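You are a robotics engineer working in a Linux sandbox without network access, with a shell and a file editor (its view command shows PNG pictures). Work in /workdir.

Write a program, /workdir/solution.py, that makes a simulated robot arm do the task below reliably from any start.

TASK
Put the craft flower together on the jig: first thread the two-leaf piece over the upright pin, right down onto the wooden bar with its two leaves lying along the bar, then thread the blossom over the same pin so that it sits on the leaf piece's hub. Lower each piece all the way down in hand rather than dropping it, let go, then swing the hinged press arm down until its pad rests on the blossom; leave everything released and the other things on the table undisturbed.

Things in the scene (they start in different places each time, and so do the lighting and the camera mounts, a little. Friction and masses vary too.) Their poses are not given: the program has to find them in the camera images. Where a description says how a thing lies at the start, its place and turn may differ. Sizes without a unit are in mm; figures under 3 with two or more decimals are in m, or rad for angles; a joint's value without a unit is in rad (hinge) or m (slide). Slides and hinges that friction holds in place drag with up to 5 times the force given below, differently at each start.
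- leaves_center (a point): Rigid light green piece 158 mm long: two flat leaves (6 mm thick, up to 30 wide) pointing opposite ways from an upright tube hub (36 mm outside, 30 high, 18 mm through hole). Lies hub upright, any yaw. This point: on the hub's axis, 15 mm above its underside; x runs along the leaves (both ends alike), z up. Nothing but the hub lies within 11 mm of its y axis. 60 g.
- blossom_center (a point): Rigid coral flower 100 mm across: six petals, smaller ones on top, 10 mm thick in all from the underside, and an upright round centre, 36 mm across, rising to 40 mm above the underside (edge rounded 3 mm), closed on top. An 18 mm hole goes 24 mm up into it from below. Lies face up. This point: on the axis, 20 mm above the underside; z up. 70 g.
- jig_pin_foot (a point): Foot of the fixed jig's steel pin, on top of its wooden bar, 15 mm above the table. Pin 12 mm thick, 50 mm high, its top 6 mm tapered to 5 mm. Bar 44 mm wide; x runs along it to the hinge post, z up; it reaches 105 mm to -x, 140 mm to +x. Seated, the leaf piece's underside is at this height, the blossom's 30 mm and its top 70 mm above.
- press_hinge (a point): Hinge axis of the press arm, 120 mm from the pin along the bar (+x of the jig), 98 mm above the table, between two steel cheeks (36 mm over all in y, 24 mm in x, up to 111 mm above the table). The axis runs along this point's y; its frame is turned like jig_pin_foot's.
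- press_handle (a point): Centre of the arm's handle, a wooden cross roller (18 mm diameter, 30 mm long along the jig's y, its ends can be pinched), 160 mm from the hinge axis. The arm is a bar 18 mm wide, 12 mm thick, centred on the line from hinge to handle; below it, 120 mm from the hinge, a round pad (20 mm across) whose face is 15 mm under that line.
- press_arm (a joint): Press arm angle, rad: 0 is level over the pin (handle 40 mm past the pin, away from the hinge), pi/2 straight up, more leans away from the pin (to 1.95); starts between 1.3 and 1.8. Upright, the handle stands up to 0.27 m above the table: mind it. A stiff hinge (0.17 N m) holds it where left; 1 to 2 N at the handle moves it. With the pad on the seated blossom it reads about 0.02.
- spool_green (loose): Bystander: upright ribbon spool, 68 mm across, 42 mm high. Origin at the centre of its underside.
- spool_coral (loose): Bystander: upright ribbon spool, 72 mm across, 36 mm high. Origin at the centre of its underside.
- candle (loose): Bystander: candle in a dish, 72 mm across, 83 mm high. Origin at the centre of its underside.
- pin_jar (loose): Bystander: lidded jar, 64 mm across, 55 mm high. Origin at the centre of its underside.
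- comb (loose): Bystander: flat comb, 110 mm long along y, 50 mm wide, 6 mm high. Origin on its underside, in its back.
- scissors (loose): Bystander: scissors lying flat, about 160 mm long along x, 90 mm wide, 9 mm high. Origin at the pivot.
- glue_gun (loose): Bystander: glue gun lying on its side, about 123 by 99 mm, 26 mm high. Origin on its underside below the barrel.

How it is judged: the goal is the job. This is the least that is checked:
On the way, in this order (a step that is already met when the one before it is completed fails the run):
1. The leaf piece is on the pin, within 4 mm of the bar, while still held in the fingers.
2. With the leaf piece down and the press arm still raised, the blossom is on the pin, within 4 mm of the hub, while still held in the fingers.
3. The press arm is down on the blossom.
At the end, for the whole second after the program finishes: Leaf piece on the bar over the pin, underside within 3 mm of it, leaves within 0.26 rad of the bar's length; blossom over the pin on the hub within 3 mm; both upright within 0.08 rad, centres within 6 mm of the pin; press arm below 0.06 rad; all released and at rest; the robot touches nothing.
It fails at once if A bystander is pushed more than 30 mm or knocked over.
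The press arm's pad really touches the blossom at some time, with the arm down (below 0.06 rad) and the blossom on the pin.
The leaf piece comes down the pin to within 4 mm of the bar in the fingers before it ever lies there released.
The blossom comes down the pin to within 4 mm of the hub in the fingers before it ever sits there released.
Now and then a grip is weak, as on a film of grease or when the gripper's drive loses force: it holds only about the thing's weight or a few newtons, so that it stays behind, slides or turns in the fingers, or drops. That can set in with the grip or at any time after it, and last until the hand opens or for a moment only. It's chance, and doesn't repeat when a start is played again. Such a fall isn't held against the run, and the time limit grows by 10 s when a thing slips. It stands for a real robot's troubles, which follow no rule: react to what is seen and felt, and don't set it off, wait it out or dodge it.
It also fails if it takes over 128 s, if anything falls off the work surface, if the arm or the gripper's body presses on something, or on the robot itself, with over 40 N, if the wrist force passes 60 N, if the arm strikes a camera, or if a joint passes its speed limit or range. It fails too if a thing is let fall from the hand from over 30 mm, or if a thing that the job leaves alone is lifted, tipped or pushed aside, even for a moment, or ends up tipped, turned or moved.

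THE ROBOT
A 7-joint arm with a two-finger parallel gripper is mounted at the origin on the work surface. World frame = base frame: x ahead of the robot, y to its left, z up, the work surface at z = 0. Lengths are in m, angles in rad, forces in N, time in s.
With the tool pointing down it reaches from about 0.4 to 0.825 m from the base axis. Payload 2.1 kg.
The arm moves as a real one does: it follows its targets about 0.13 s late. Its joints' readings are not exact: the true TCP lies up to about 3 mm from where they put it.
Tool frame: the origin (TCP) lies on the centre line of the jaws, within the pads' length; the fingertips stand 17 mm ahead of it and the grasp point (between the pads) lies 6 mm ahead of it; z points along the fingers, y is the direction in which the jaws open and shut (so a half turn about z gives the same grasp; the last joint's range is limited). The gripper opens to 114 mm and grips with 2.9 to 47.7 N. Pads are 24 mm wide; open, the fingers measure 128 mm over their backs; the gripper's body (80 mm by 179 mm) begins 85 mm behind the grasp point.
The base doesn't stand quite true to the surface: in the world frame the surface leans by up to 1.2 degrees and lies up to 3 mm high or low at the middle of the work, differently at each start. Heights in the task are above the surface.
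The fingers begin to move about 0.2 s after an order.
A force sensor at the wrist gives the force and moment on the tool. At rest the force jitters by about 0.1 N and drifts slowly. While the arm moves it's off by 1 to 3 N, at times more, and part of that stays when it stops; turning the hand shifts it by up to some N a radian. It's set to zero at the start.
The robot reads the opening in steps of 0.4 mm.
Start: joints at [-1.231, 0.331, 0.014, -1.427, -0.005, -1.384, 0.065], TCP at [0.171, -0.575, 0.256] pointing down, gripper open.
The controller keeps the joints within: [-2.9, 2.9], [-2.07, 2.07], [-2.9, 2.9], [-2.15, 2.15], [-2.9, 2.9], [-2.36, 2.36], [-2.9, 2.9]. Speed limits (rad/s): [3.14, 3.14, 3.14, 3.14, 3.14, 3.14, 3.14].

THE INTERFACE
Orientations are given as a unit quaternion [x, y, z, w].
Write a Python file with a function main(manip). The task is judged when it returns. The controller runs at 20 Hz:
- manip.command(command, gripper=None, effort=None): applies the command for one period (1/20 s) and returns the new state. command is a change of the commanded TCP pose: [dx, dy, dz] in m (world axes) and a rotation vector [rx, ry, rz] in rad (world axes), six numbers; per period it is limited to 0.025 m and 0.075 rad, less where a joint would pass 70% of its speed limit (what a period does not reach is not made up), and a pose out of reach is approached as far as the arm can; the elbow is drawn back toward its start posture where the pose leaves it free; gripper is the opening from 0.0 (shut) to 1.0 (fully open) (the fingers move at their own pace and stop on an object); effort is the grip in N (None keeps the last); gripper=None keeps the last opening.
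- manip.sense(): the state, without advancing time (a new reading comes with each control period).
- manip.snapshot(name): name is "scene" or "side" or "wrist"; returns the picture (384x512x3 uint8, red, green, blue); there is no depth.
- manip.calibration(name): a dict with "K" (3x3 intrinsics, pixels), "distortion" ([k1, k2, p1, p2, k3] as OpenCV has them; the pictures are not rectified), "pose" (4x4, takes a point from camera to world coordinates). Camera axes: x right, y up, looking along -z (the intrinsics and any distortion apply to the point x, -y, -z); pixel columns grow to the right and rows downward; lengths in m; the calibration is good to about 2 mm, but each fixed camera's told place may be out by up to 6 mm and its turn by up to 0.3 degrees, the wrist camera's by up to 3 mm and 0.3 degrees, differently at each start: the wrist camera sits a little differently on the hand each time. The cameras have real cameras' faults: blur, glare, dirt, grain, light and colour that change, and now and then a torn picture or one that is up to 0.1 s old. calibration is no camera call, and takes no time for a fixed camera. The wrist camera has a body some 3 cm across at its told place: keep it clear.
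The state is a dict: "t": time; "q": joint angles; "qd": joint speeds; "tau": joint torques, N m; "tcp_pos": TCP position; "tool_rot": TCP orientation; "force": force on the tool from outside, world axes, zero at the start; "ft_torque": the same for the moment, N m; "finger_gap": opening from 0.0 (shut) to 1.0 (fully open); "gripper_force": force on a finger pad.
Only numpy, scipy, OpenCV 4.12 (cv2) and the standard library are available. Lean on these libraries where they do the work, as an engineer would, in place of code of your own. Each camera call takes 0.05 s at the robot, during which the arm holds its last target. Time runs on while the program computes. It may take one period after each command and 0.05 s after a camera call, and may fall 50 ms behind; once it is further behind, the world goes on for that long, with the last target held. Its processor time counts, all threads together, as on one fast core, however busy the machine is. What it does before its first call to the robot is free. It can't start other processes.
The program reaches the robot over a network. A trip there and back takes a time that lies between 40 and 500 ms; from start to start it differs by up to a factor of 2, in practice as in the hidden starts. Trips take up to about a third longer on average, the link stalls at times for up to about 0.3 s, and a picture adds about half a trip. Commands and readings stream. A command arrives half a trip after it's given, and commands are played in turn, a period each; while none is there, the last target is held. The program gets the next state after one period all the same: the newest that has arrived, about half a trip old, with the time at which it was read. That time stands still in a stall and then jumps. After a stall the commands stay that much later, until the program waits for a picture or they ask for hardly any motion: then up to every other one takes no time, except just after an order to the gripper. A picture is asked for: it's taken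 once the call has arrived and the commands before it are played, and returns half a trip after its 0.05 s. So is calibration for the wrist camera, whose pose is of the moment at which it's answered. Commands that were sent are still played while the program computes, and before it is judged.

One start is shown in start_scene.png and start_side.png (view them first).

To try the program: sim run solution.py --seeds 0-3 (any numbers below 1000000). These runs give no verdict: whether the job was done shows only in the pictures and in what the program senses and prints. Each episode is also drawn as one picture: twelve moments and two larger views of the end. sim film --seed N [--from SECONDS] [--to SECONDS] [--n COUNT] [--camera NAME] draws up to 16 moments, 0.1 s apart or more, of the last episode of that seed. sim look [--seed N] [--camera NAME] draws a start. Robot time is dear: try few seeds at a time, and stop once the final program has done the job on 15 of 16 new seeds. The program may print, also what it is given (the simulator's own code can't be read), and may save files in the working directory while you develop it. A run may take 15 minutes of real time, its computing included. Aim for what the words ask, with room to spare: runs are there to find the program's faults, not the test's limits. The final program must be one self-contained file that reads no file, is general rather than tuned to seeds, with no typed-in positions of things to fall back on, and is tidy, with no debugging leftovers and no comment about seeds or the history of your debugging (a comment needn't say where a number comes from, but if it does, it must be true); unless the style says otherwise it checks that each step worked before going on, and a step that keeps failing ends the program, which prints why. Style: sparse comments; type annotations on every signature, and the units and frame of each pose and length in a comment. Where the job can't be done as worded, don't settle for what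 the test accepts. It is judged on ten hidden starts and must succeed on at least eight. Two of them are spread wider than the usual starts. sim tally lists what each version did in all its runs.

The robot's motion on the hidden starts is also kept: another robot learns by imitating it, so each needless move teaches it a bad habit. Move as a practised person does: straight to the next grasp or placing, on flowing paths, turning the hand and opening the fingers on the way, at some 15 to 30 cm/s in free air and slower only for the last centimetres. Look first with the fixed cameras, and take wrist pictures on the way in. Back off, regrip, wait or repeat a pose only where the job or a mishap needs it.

View /workdir/start_scene.png

View /workdir/start_side.png

```bash
cd /workdir; ls -la; sim --help; sim run --help; sim look --help; sim film --help; nproc; python3 -c "import cv2,scipy,numpy;print(cv2.__version__,scipy.__version__,numpy.__version__)"; python3 -c "import matplotlib"
```

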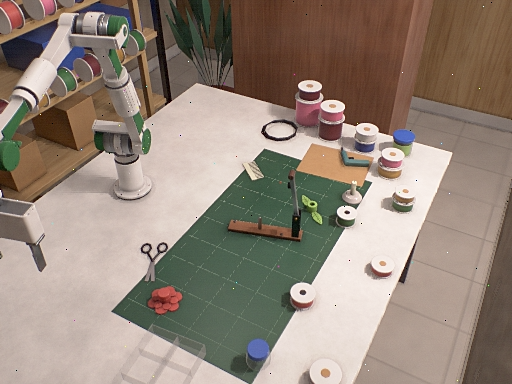

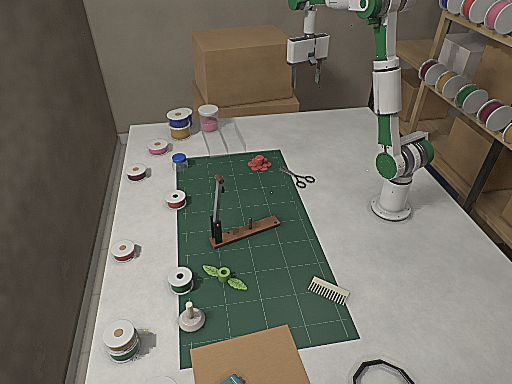

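```text
total 628
drwxr-xr-x  3 agent agent   4096 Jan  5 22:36 .
drwxr-xr-x 23 root  root    4096 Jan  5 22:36 ..
drwxr-xr-x  2 agent agent   4096 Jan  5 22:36 pics
-rw-r--r--  1 agent agent 306283 Jan  1  1970 start_scene.png
-rw-r--r--  1 agent agent 322221 Jan  1  1970 start_side.png
usage: sim [-h] {run,look,film,tally} ...

positional arguments:
  {run,look,film,tally}

options:
  -h, --help            show this help message and exit
usage: sim run [-h] [--seeds SEEDS] [--film] program

positional arguments:
  program

options:
  -h, --help     show this help message and exit
  --seeds SEEDS
  --film
usage: sim look [-h] [--seed SEED] [--camera CAMERA]

options:
  -h, --help       show this help message and exit
  --seed SEED
  --camera CAMERA
usage: sim film [-h] [--seed SEED] [--from START] [--to STOP] [--n N]
                [--camera CAMERA]

options:
  -h, --help       show this help message and exit
  --seed SEED
  --from START
  --to STOP
  --n N
  --camera CAMERA
4
4.12.0 1.16.1 2.3.5
Traceback (most recent call last):
  File "<string>", line 1, in <module>
    import matplotlib
ModuleNotFoundError: No module named 'matplotlib'
```

```bash
cd /workdir; mkdir -p data; cat > grab.py <<'E'
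import numpy as np, pickle, time, os
def main(manip):
    d={}
    d['s0']=manip.sense()
    for n in ['scene','side','wrist']:
        d[n]=manip.snapshot(n); print(n,manip.sense()['t']); d[n+'_c']=manip.calibration(n); print(manip.sense()['t'])
    d['scene2']=manip.snapshot('scene'); d['side2']=manip.snapshot('side')
    k=len([f for f in os.listdir('data') if f.startswith('g')])
    pickle.dump(d,open('data/g%d_%d.pkl'%(k,int(time.time()*1000)%100000),'wb'))
    print(d['s0'])
    for n in ['scene','side','wrist']: print(d[n+'_c'])
E
time sim run grab.py --seeds 0-1; ls data pics; sim look --seed 2; sim look --seed 2 --camera wrist
```

```text
seed 0: ran (3.85 s)
  peaks (forces smoothed over 0.04 s; joint_speed as a share of its limit): {'wrist_N': 0.26, 'joint_speed': 0.0}
  printed:
    scene 0.325
    0.325
    side 0.7583
    0.7583
    wrist 1.225
    1.4833
    {'t': 0.0, 'q': array([-1.22963740e+00,  3.34704563e-01,  1.72699115e-02, -1.43144597e+00,
           -8.34874390e-05, -1.38360050e+00,  6.65449739e-02]), 'qd': array([-0.00787378,  0.0032146 , -0.00151075, -0.00378508,  0.00722165,
            0.00547364,  0.00226288]), 'tau': array([ -0.0956125 , -18.9196654 ,  -0.94110245,  10.07418707,
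            -0.43286327,  -0.2961899 ,   0.02233791]), 'tcp_pos': array([ 0.17420314, -0.57266683,  0.25094709]), 'tool_rot': array([ 0.80213626, -0.59712072, -0.00189088, -0.00454861]), 'force': array([0., 0., 0.]), 'ft_torque': array([-0.00149639, -0.00096792, -0.0022508 ]), 'gripper_force': 0.0, 'finger_gap': 1.0014091949973578}
    {'K': array([[493.33333333,   0.        , 255.5       ],
           [  0.        , 493.33333333, 191.5       ],
           [  0.        ,   0.        ,   1.        ]]), 'distortion': array([0., 0., 0., 0., 0.]), 'pose': array([[ 0.87206471, -0.31140095,  0.37753488,  1.0929111 ],
           [ 0.4893603 ,  0.54628147, -0.67978162, -1.01938242],
           [ 0.00544434,  0.77756415,  0.62878005,  1.15371422],
           [ 0.        ,  0.        ,  0.        ,  1.        ]])}
    {'K': array([[369.16266667,   0.        , 255.5       ],
           [  0.        , 369.16266667, 191.5       ],
           [  0.        ,   0.        ,   1.        ]]), 'distortion': array([-0.,  0.,  0.,  0.,  0.]), 'pose': array([[-0.985204  , -0.09373997,  0.14347789,  0.67631851],
           [ 0.17028521, -0.6301217 ,  0.75759461,  0.90079076],
           [ 0.01939164,  0.7708174 ,  0.63676095,  0.89271458],
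           [ 0.        ,  0.        ,  0.        ,  1.        ]])}
    {'K': array([[346.28266667,   0.        , 255.5       ],
           [  0.        , 347.2       , 191.5       ],
           [  0.        ,   0.        ,   1.        ]]), 'distortion': array([-0.06652,  0.06   ,  0.     ,  0.     ,  0.     ]), 'pose': array([[-0.95801691,  0.27743634,  0.07233727,  0.20707598],
           [-0.28666057, -0.922094  , -0.25993918, -0.64486472],
           [-0.00541481, -0.26976237,  0.9629117 ,  0.41106431],
           [ 0.        ,  0.        ,  0.        ,  1.        ]])}
seed 1: ran (4.08 s)
  peaks (forces smoothed over 0.04 s; joint_speed as a share of its limit): {'wrist_N': 0.45, 'joint_speed': 0.01}
  printed:
    scene 0.3417
    0.3417
    side 0.8
    0.8
    wrist 1.3083
    1.6583
    {'t': 0.0, 'q': array([-1.23214632e+00,  3.30653614e-01,  1.69968609e-02, -1.43150423e+00,
           -4.68658292e-05, -1.38346996e+00,  6.51435303e-02]), 'qd': array([-0.00807156, -0.0002055 ,  0.00356687,  0.00511174, -0.00314836,
            0.00660121,  0.0023591 ]), 'tau': array([ 5.67699651e-01, -2.39347349e+01, -5.71933761e-01,  1.01050587e+01,
           -3.61250045e-01, -2.39090485e-01,  8.34416010e-03]), 'tcp_pos': array([ 0.17258096, -0.57299504,  0.2533502 ]), 'tool_rot': array([ 8.01734579e-01, -5.97670643e-01, -1.85024679e-04, -3.38124700e-03]), 'force': array([0., 0., 0.]), 'ft_torque': array([ 0.00222111, -0.0050818 ,  0.0015035 ]), 'gripper_force': 0.0, 'finger_gap': 1.0014091949973578}
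    {'K': array([[493.33333333,   0.        , 255.5       ],
           [  0.        , 493.33333333, 191.5       ],
           [  0.        ,   0.        ,   1.        ]]), 'distortion': array([0., 0., 0., 0., 0.]), 'pose': array([[ 0.87412315, -0.29073812,  0.38907592,  1.11384155],
           [ 0.48564008,  0.53620513, -0.69038958, -1.02666003],
           [-0.00790194,  0.79243637,  0.6099034 ,  1.11576025],
           [ 0.        ,  0.        ,  0.        ,  1.        ]])}
    {'K': array([[369.16266667,   0.        , 255.5       ],
           [  0.        , 369.16266667, 191.5       ],
           [  0.        ,   0.        ,   1.        ]]), 'distortion': array([-0.,  0.,  0.,  0.,  0.]), 'pose': array([[-9.79517138e-01, -1.27666572e-01,  1.55715839e-01,
             6.90369596e-01],
           [ 2.01359076e-01, -6.17816636e-01,  7.60103366e-01,
             9.25984012e-01],
           [-8.35955057e-04,  7.75889071e-01,  6.30868806e-01,
             8.90892869e-01],
           [ 0.00000000e+00,  0.00000000e+00,  0.00000000e+00,
             1.00000000e+00]])}
    {'K': array([[346.28266667,   0.        , 255.5       ],
           [  0.        , 347.2       , 191.5       ],
           [  0.        ,   0.        ,   1.        ]]), 'distortion': array([-0.06652,  0.06   ,  0.     ,  0.     ,  0.     ]), 'pose': array([[-0.95859977,  0.27586075,  0.07062098,  0.20466477],
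           [-0.28470575, -0.92378623, -0.25605006, -0.64475709],
           [-0.00539547, -0.26555573,  0.96408041,  0.41389749],
           [ 0.        ,  0.        ,  0.        ,  1.        ]])}
2 run
data:
g0_14385.pkl
g1_14827.pkl

pics:
picture: /workdir/pics/look_1.png
picture: /workdir/pics/look_2.png

real	0m7.058s
user	0m0.027s
sys	0m0.004s
```

View /workdir/pics/look_1.png

View /workdir/pics/look_2.png

```bash
cd /workdir; ls -R . | head -30; python3 -c "
import cv2;print(cv2.imread('pics/look_1.png').shape)"; sim tally
```

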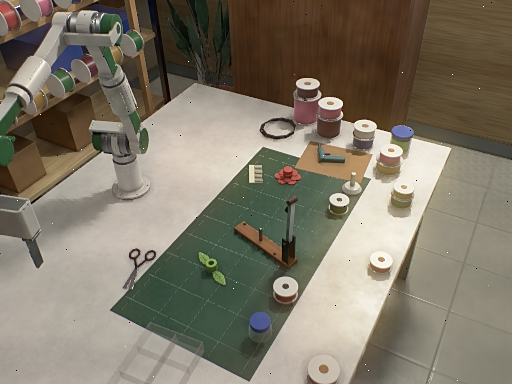

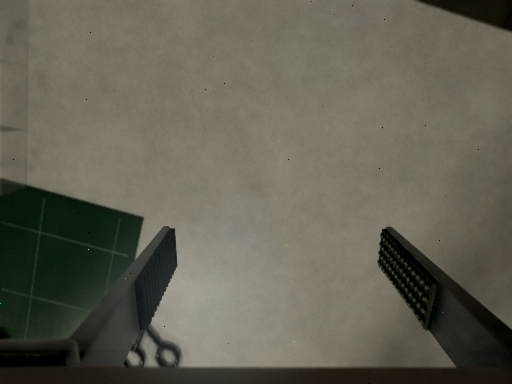

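```text
.:
data
grab.py
pics
start_scene.png
start_side.png

./data:
g0_14385.pkl
g1_14827.pkl

./pics:
look_1.png
look_2.png
(384, 512, 3)
version 1, grab.py: 2 runs, on seeds 0-1; peak wrist force 0 N, highest fall 0 mm, largest shift of a thing to be left alone 0 mm
The program as it stands hasn't run.
```

```bash
cd /workdir; mkdir -p looks; for s in $(seq 0 23); do for c in scene side; do p=$(sim look --seed $s --camera $c | awk '{print $2}'); mv $p looks/${c}_$s.png; done; done
python3 -c "
import cv2,numpy as np
for c in ['scene','side']:
  ims=[cv2.imread(f'looks/{c}_{s}.png') for s in range(12)]
  cv2.imwrite(f'm_{c}.png',np.vstack([np.hstack(ims[i*3:i*3+3]) for i in range(4)]))
"
```

View /workdir/m_scene.png

View /workdir/m_side.png

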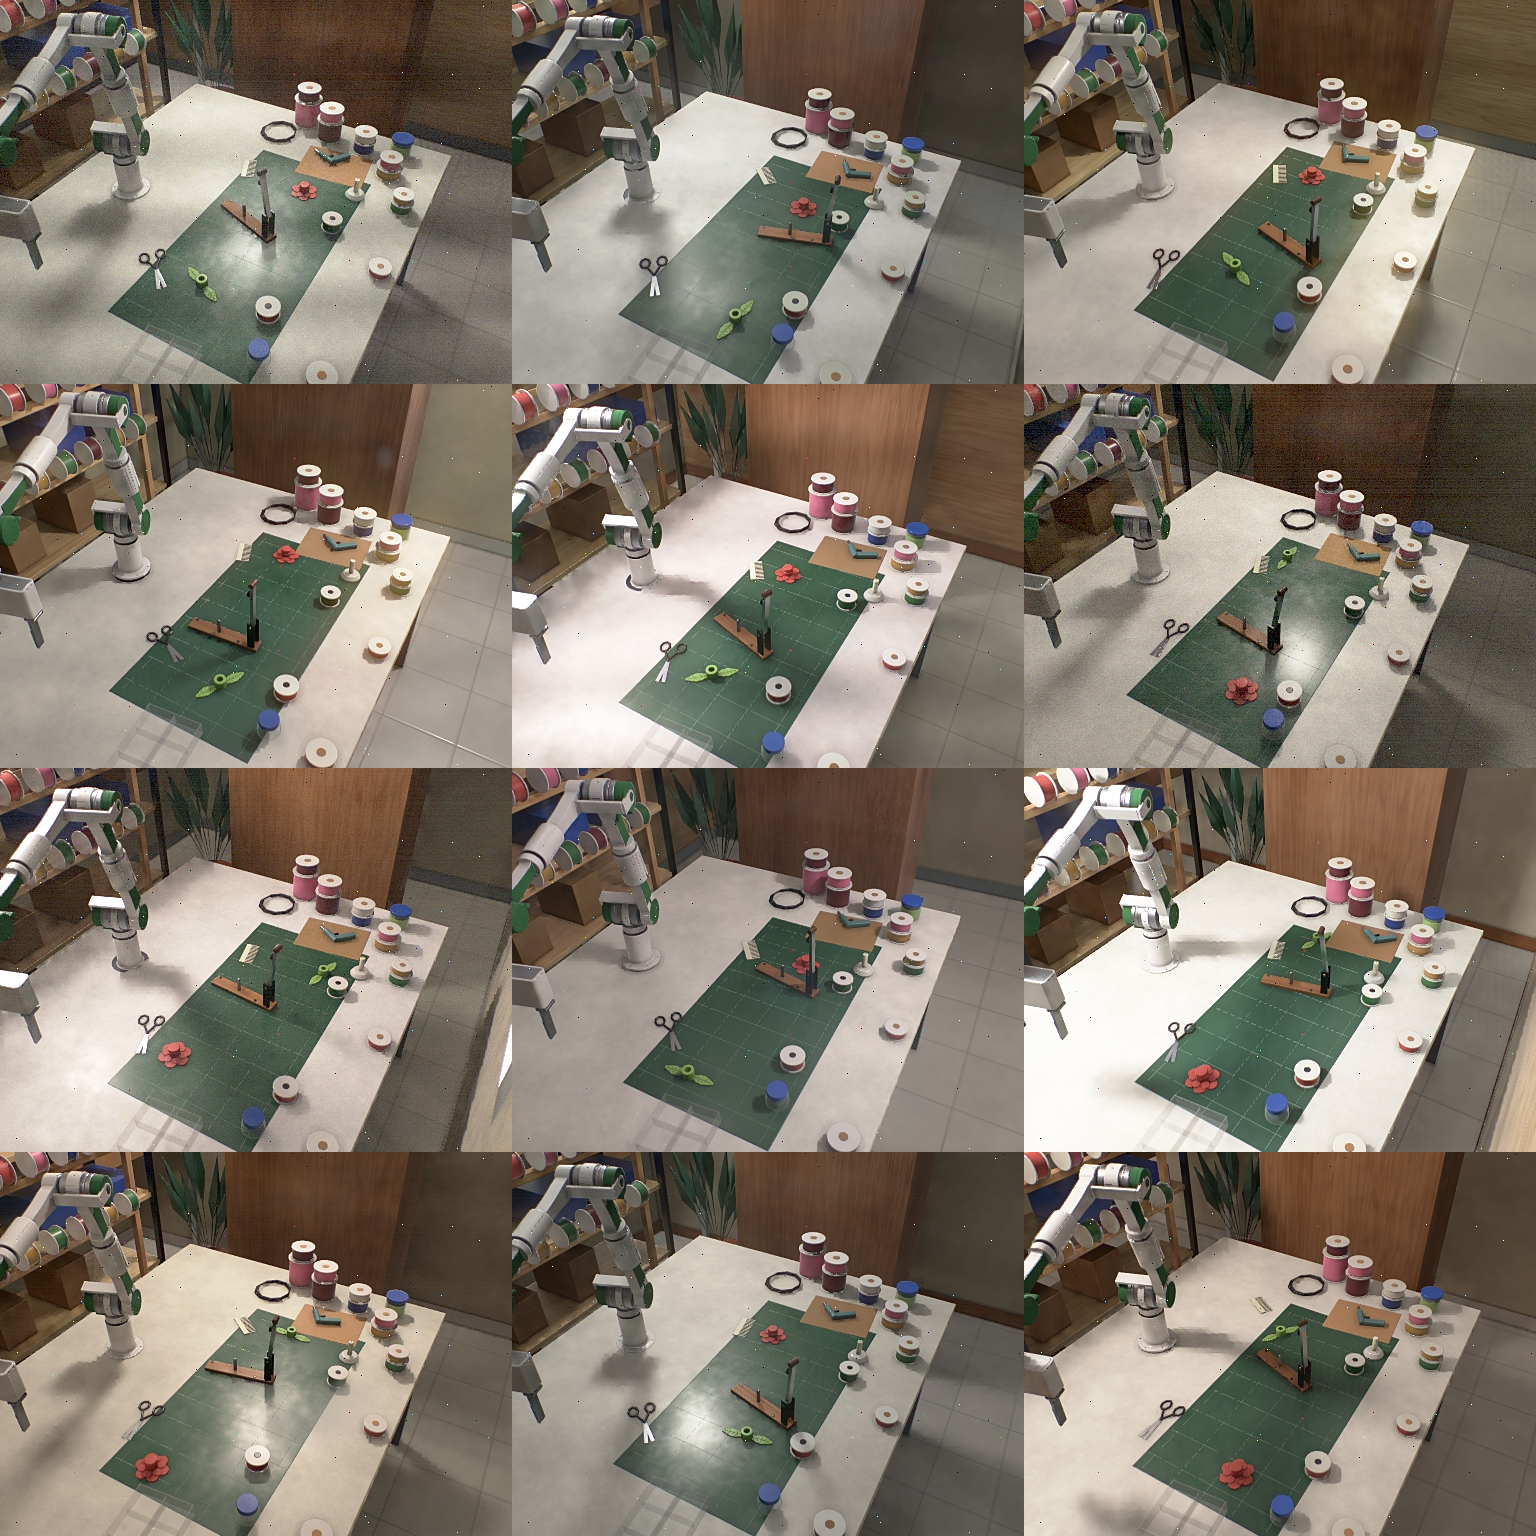

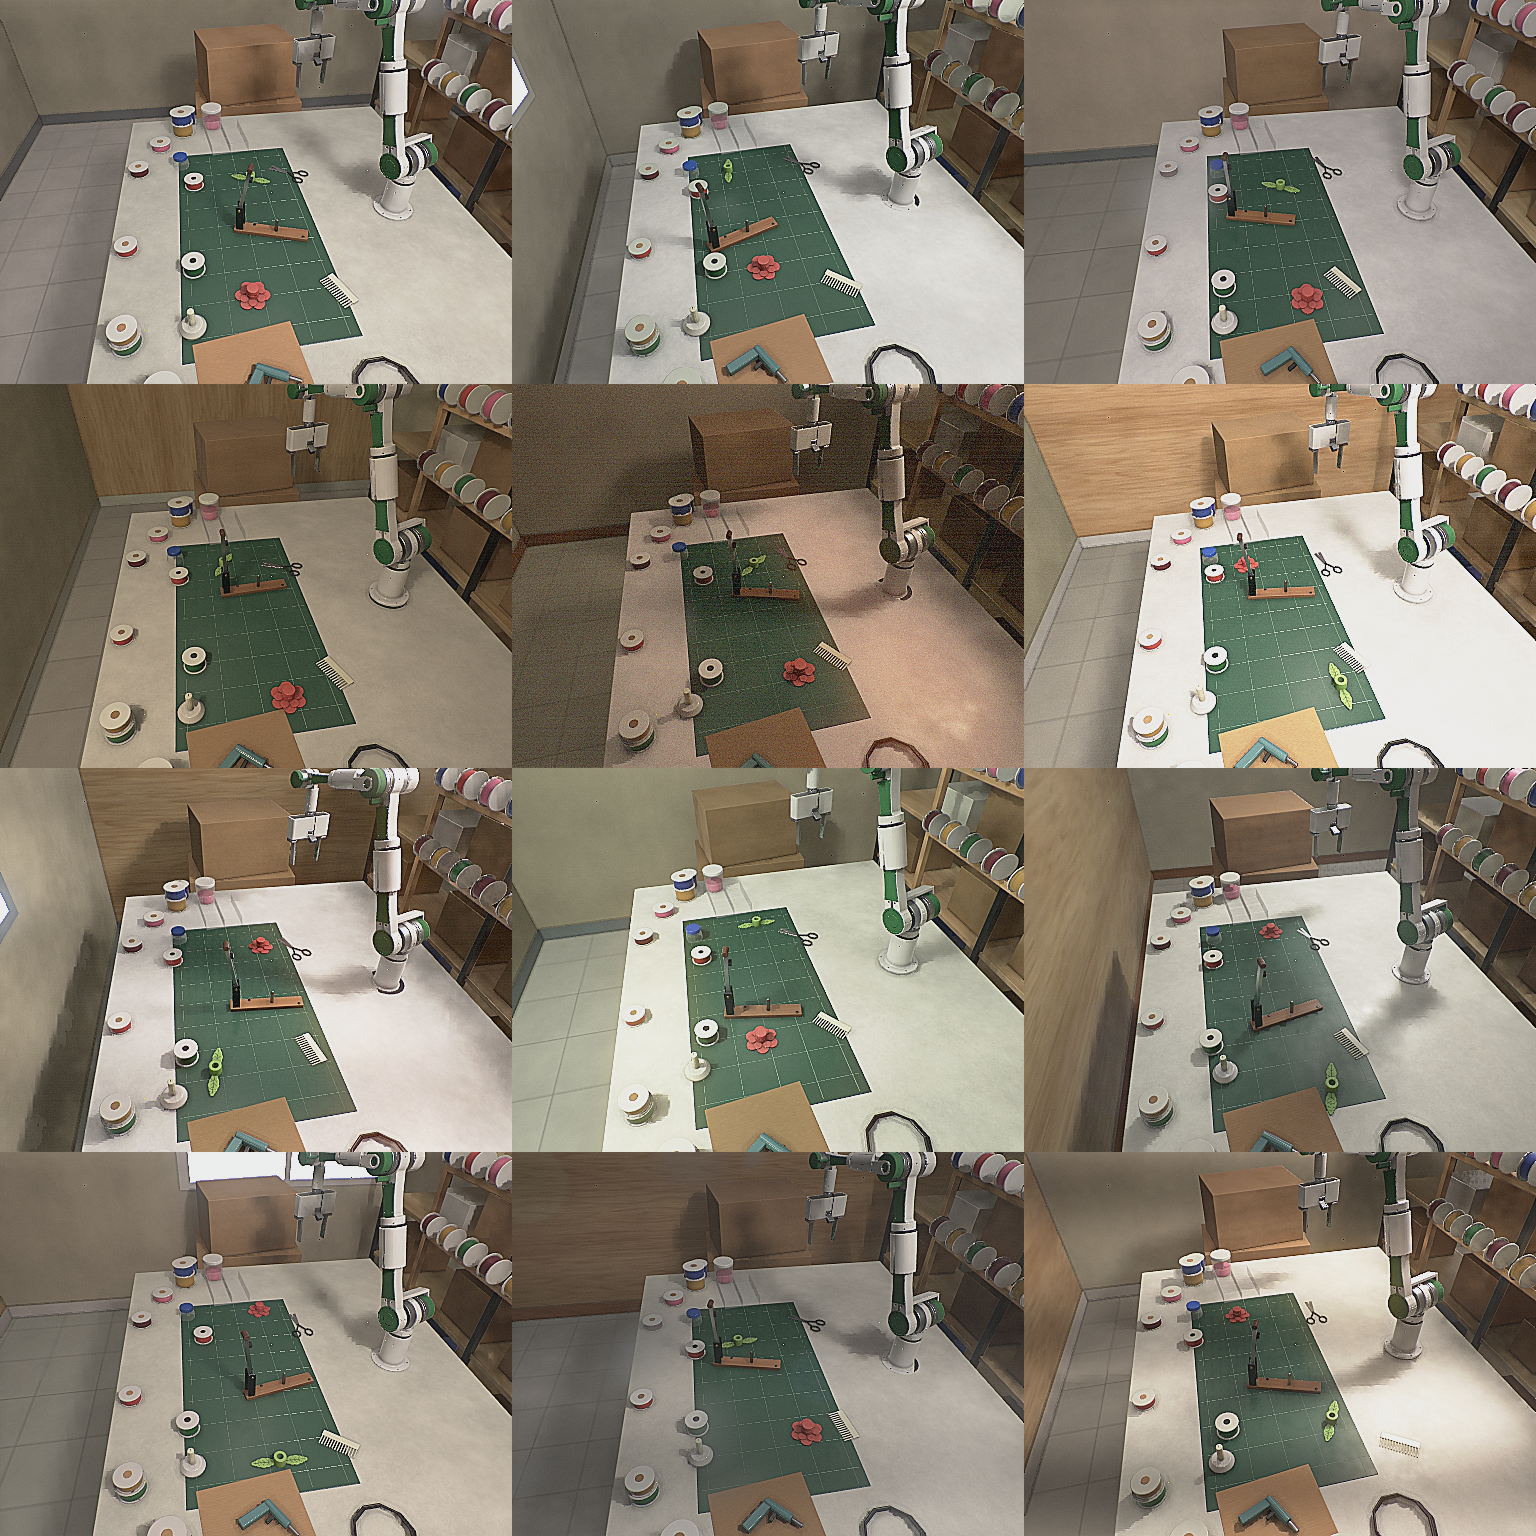

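```bash
cd /workdir; cat > z.py <<'E'
import cv2,numpy as np,pickle,glob
from scipy.spatial.transform import Rotation as R
np.set_printoptions(precision=4,suppress=True)
a=cv2.imread('looks/scene_2.png')[150:310,180:340];b=cv2.imread('looks/side_7.png')[140:300,170:330]
c=cv2.imread('looks/scene_1.png')[160:320,210:370];d=cv2.imread('looks/side_9.png')[170:330,190:350]
cv2.imwrite('z.png',cv2.resize(np.vstack([np.hstack([a,b]),np.hstack([c,d])]),None,fx=4.5,fy=4.5,interpolation=cv2.INTER_CUBIC))
for f in sorted(glob.glob('data/g*')):
    d=pickle.load(open(f,'rb'));s=d['s0'];T=np.eye(4);T[:3,:3]=R.from_quat(s['tool_rot']).as_matrix();T[:3,3]=s['tcp_pos']
    print(T);print(np.linalg.inv(T)@d['wrist_c']['pose'])
E
python3 z.py
```

View /workdir/z.png

```text
[[ 0.2869 -0.958   0.0024  0.1742]
 [-0.9579 -0.2869  0.0096 -0.5727]
 [-0.0085 -0.005  -1.      0.2509]
 [ 0.      0.      0.      1.    ]]
[[-0.0002  0.9652  0.2616  0.0772]
 [ 1.      0.0001  0.0004 -0.0116]
 [ 0.0004  0.2616 -0.9652 -0.1607]
 [ 0.      0.      0.      1.    ]]
[[ 0.2856 -0.9583  0.0037  0.1726]
 [-0.9583 -0.2856  0.0056 -0.573 ]
 [-0.0043 -0.0052 -1.      0.2534]
 [ 0.      0.      0.      1.    ]]
[[-0.0009  0.9652  0.2614  0.0772]
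 [ 1.      0.0008  0.0004 -0.0111]
 [ 0.0002  0.2614 -0.9652 -0.1608]
 [ 0.      0.      0.      1.    ]]
```

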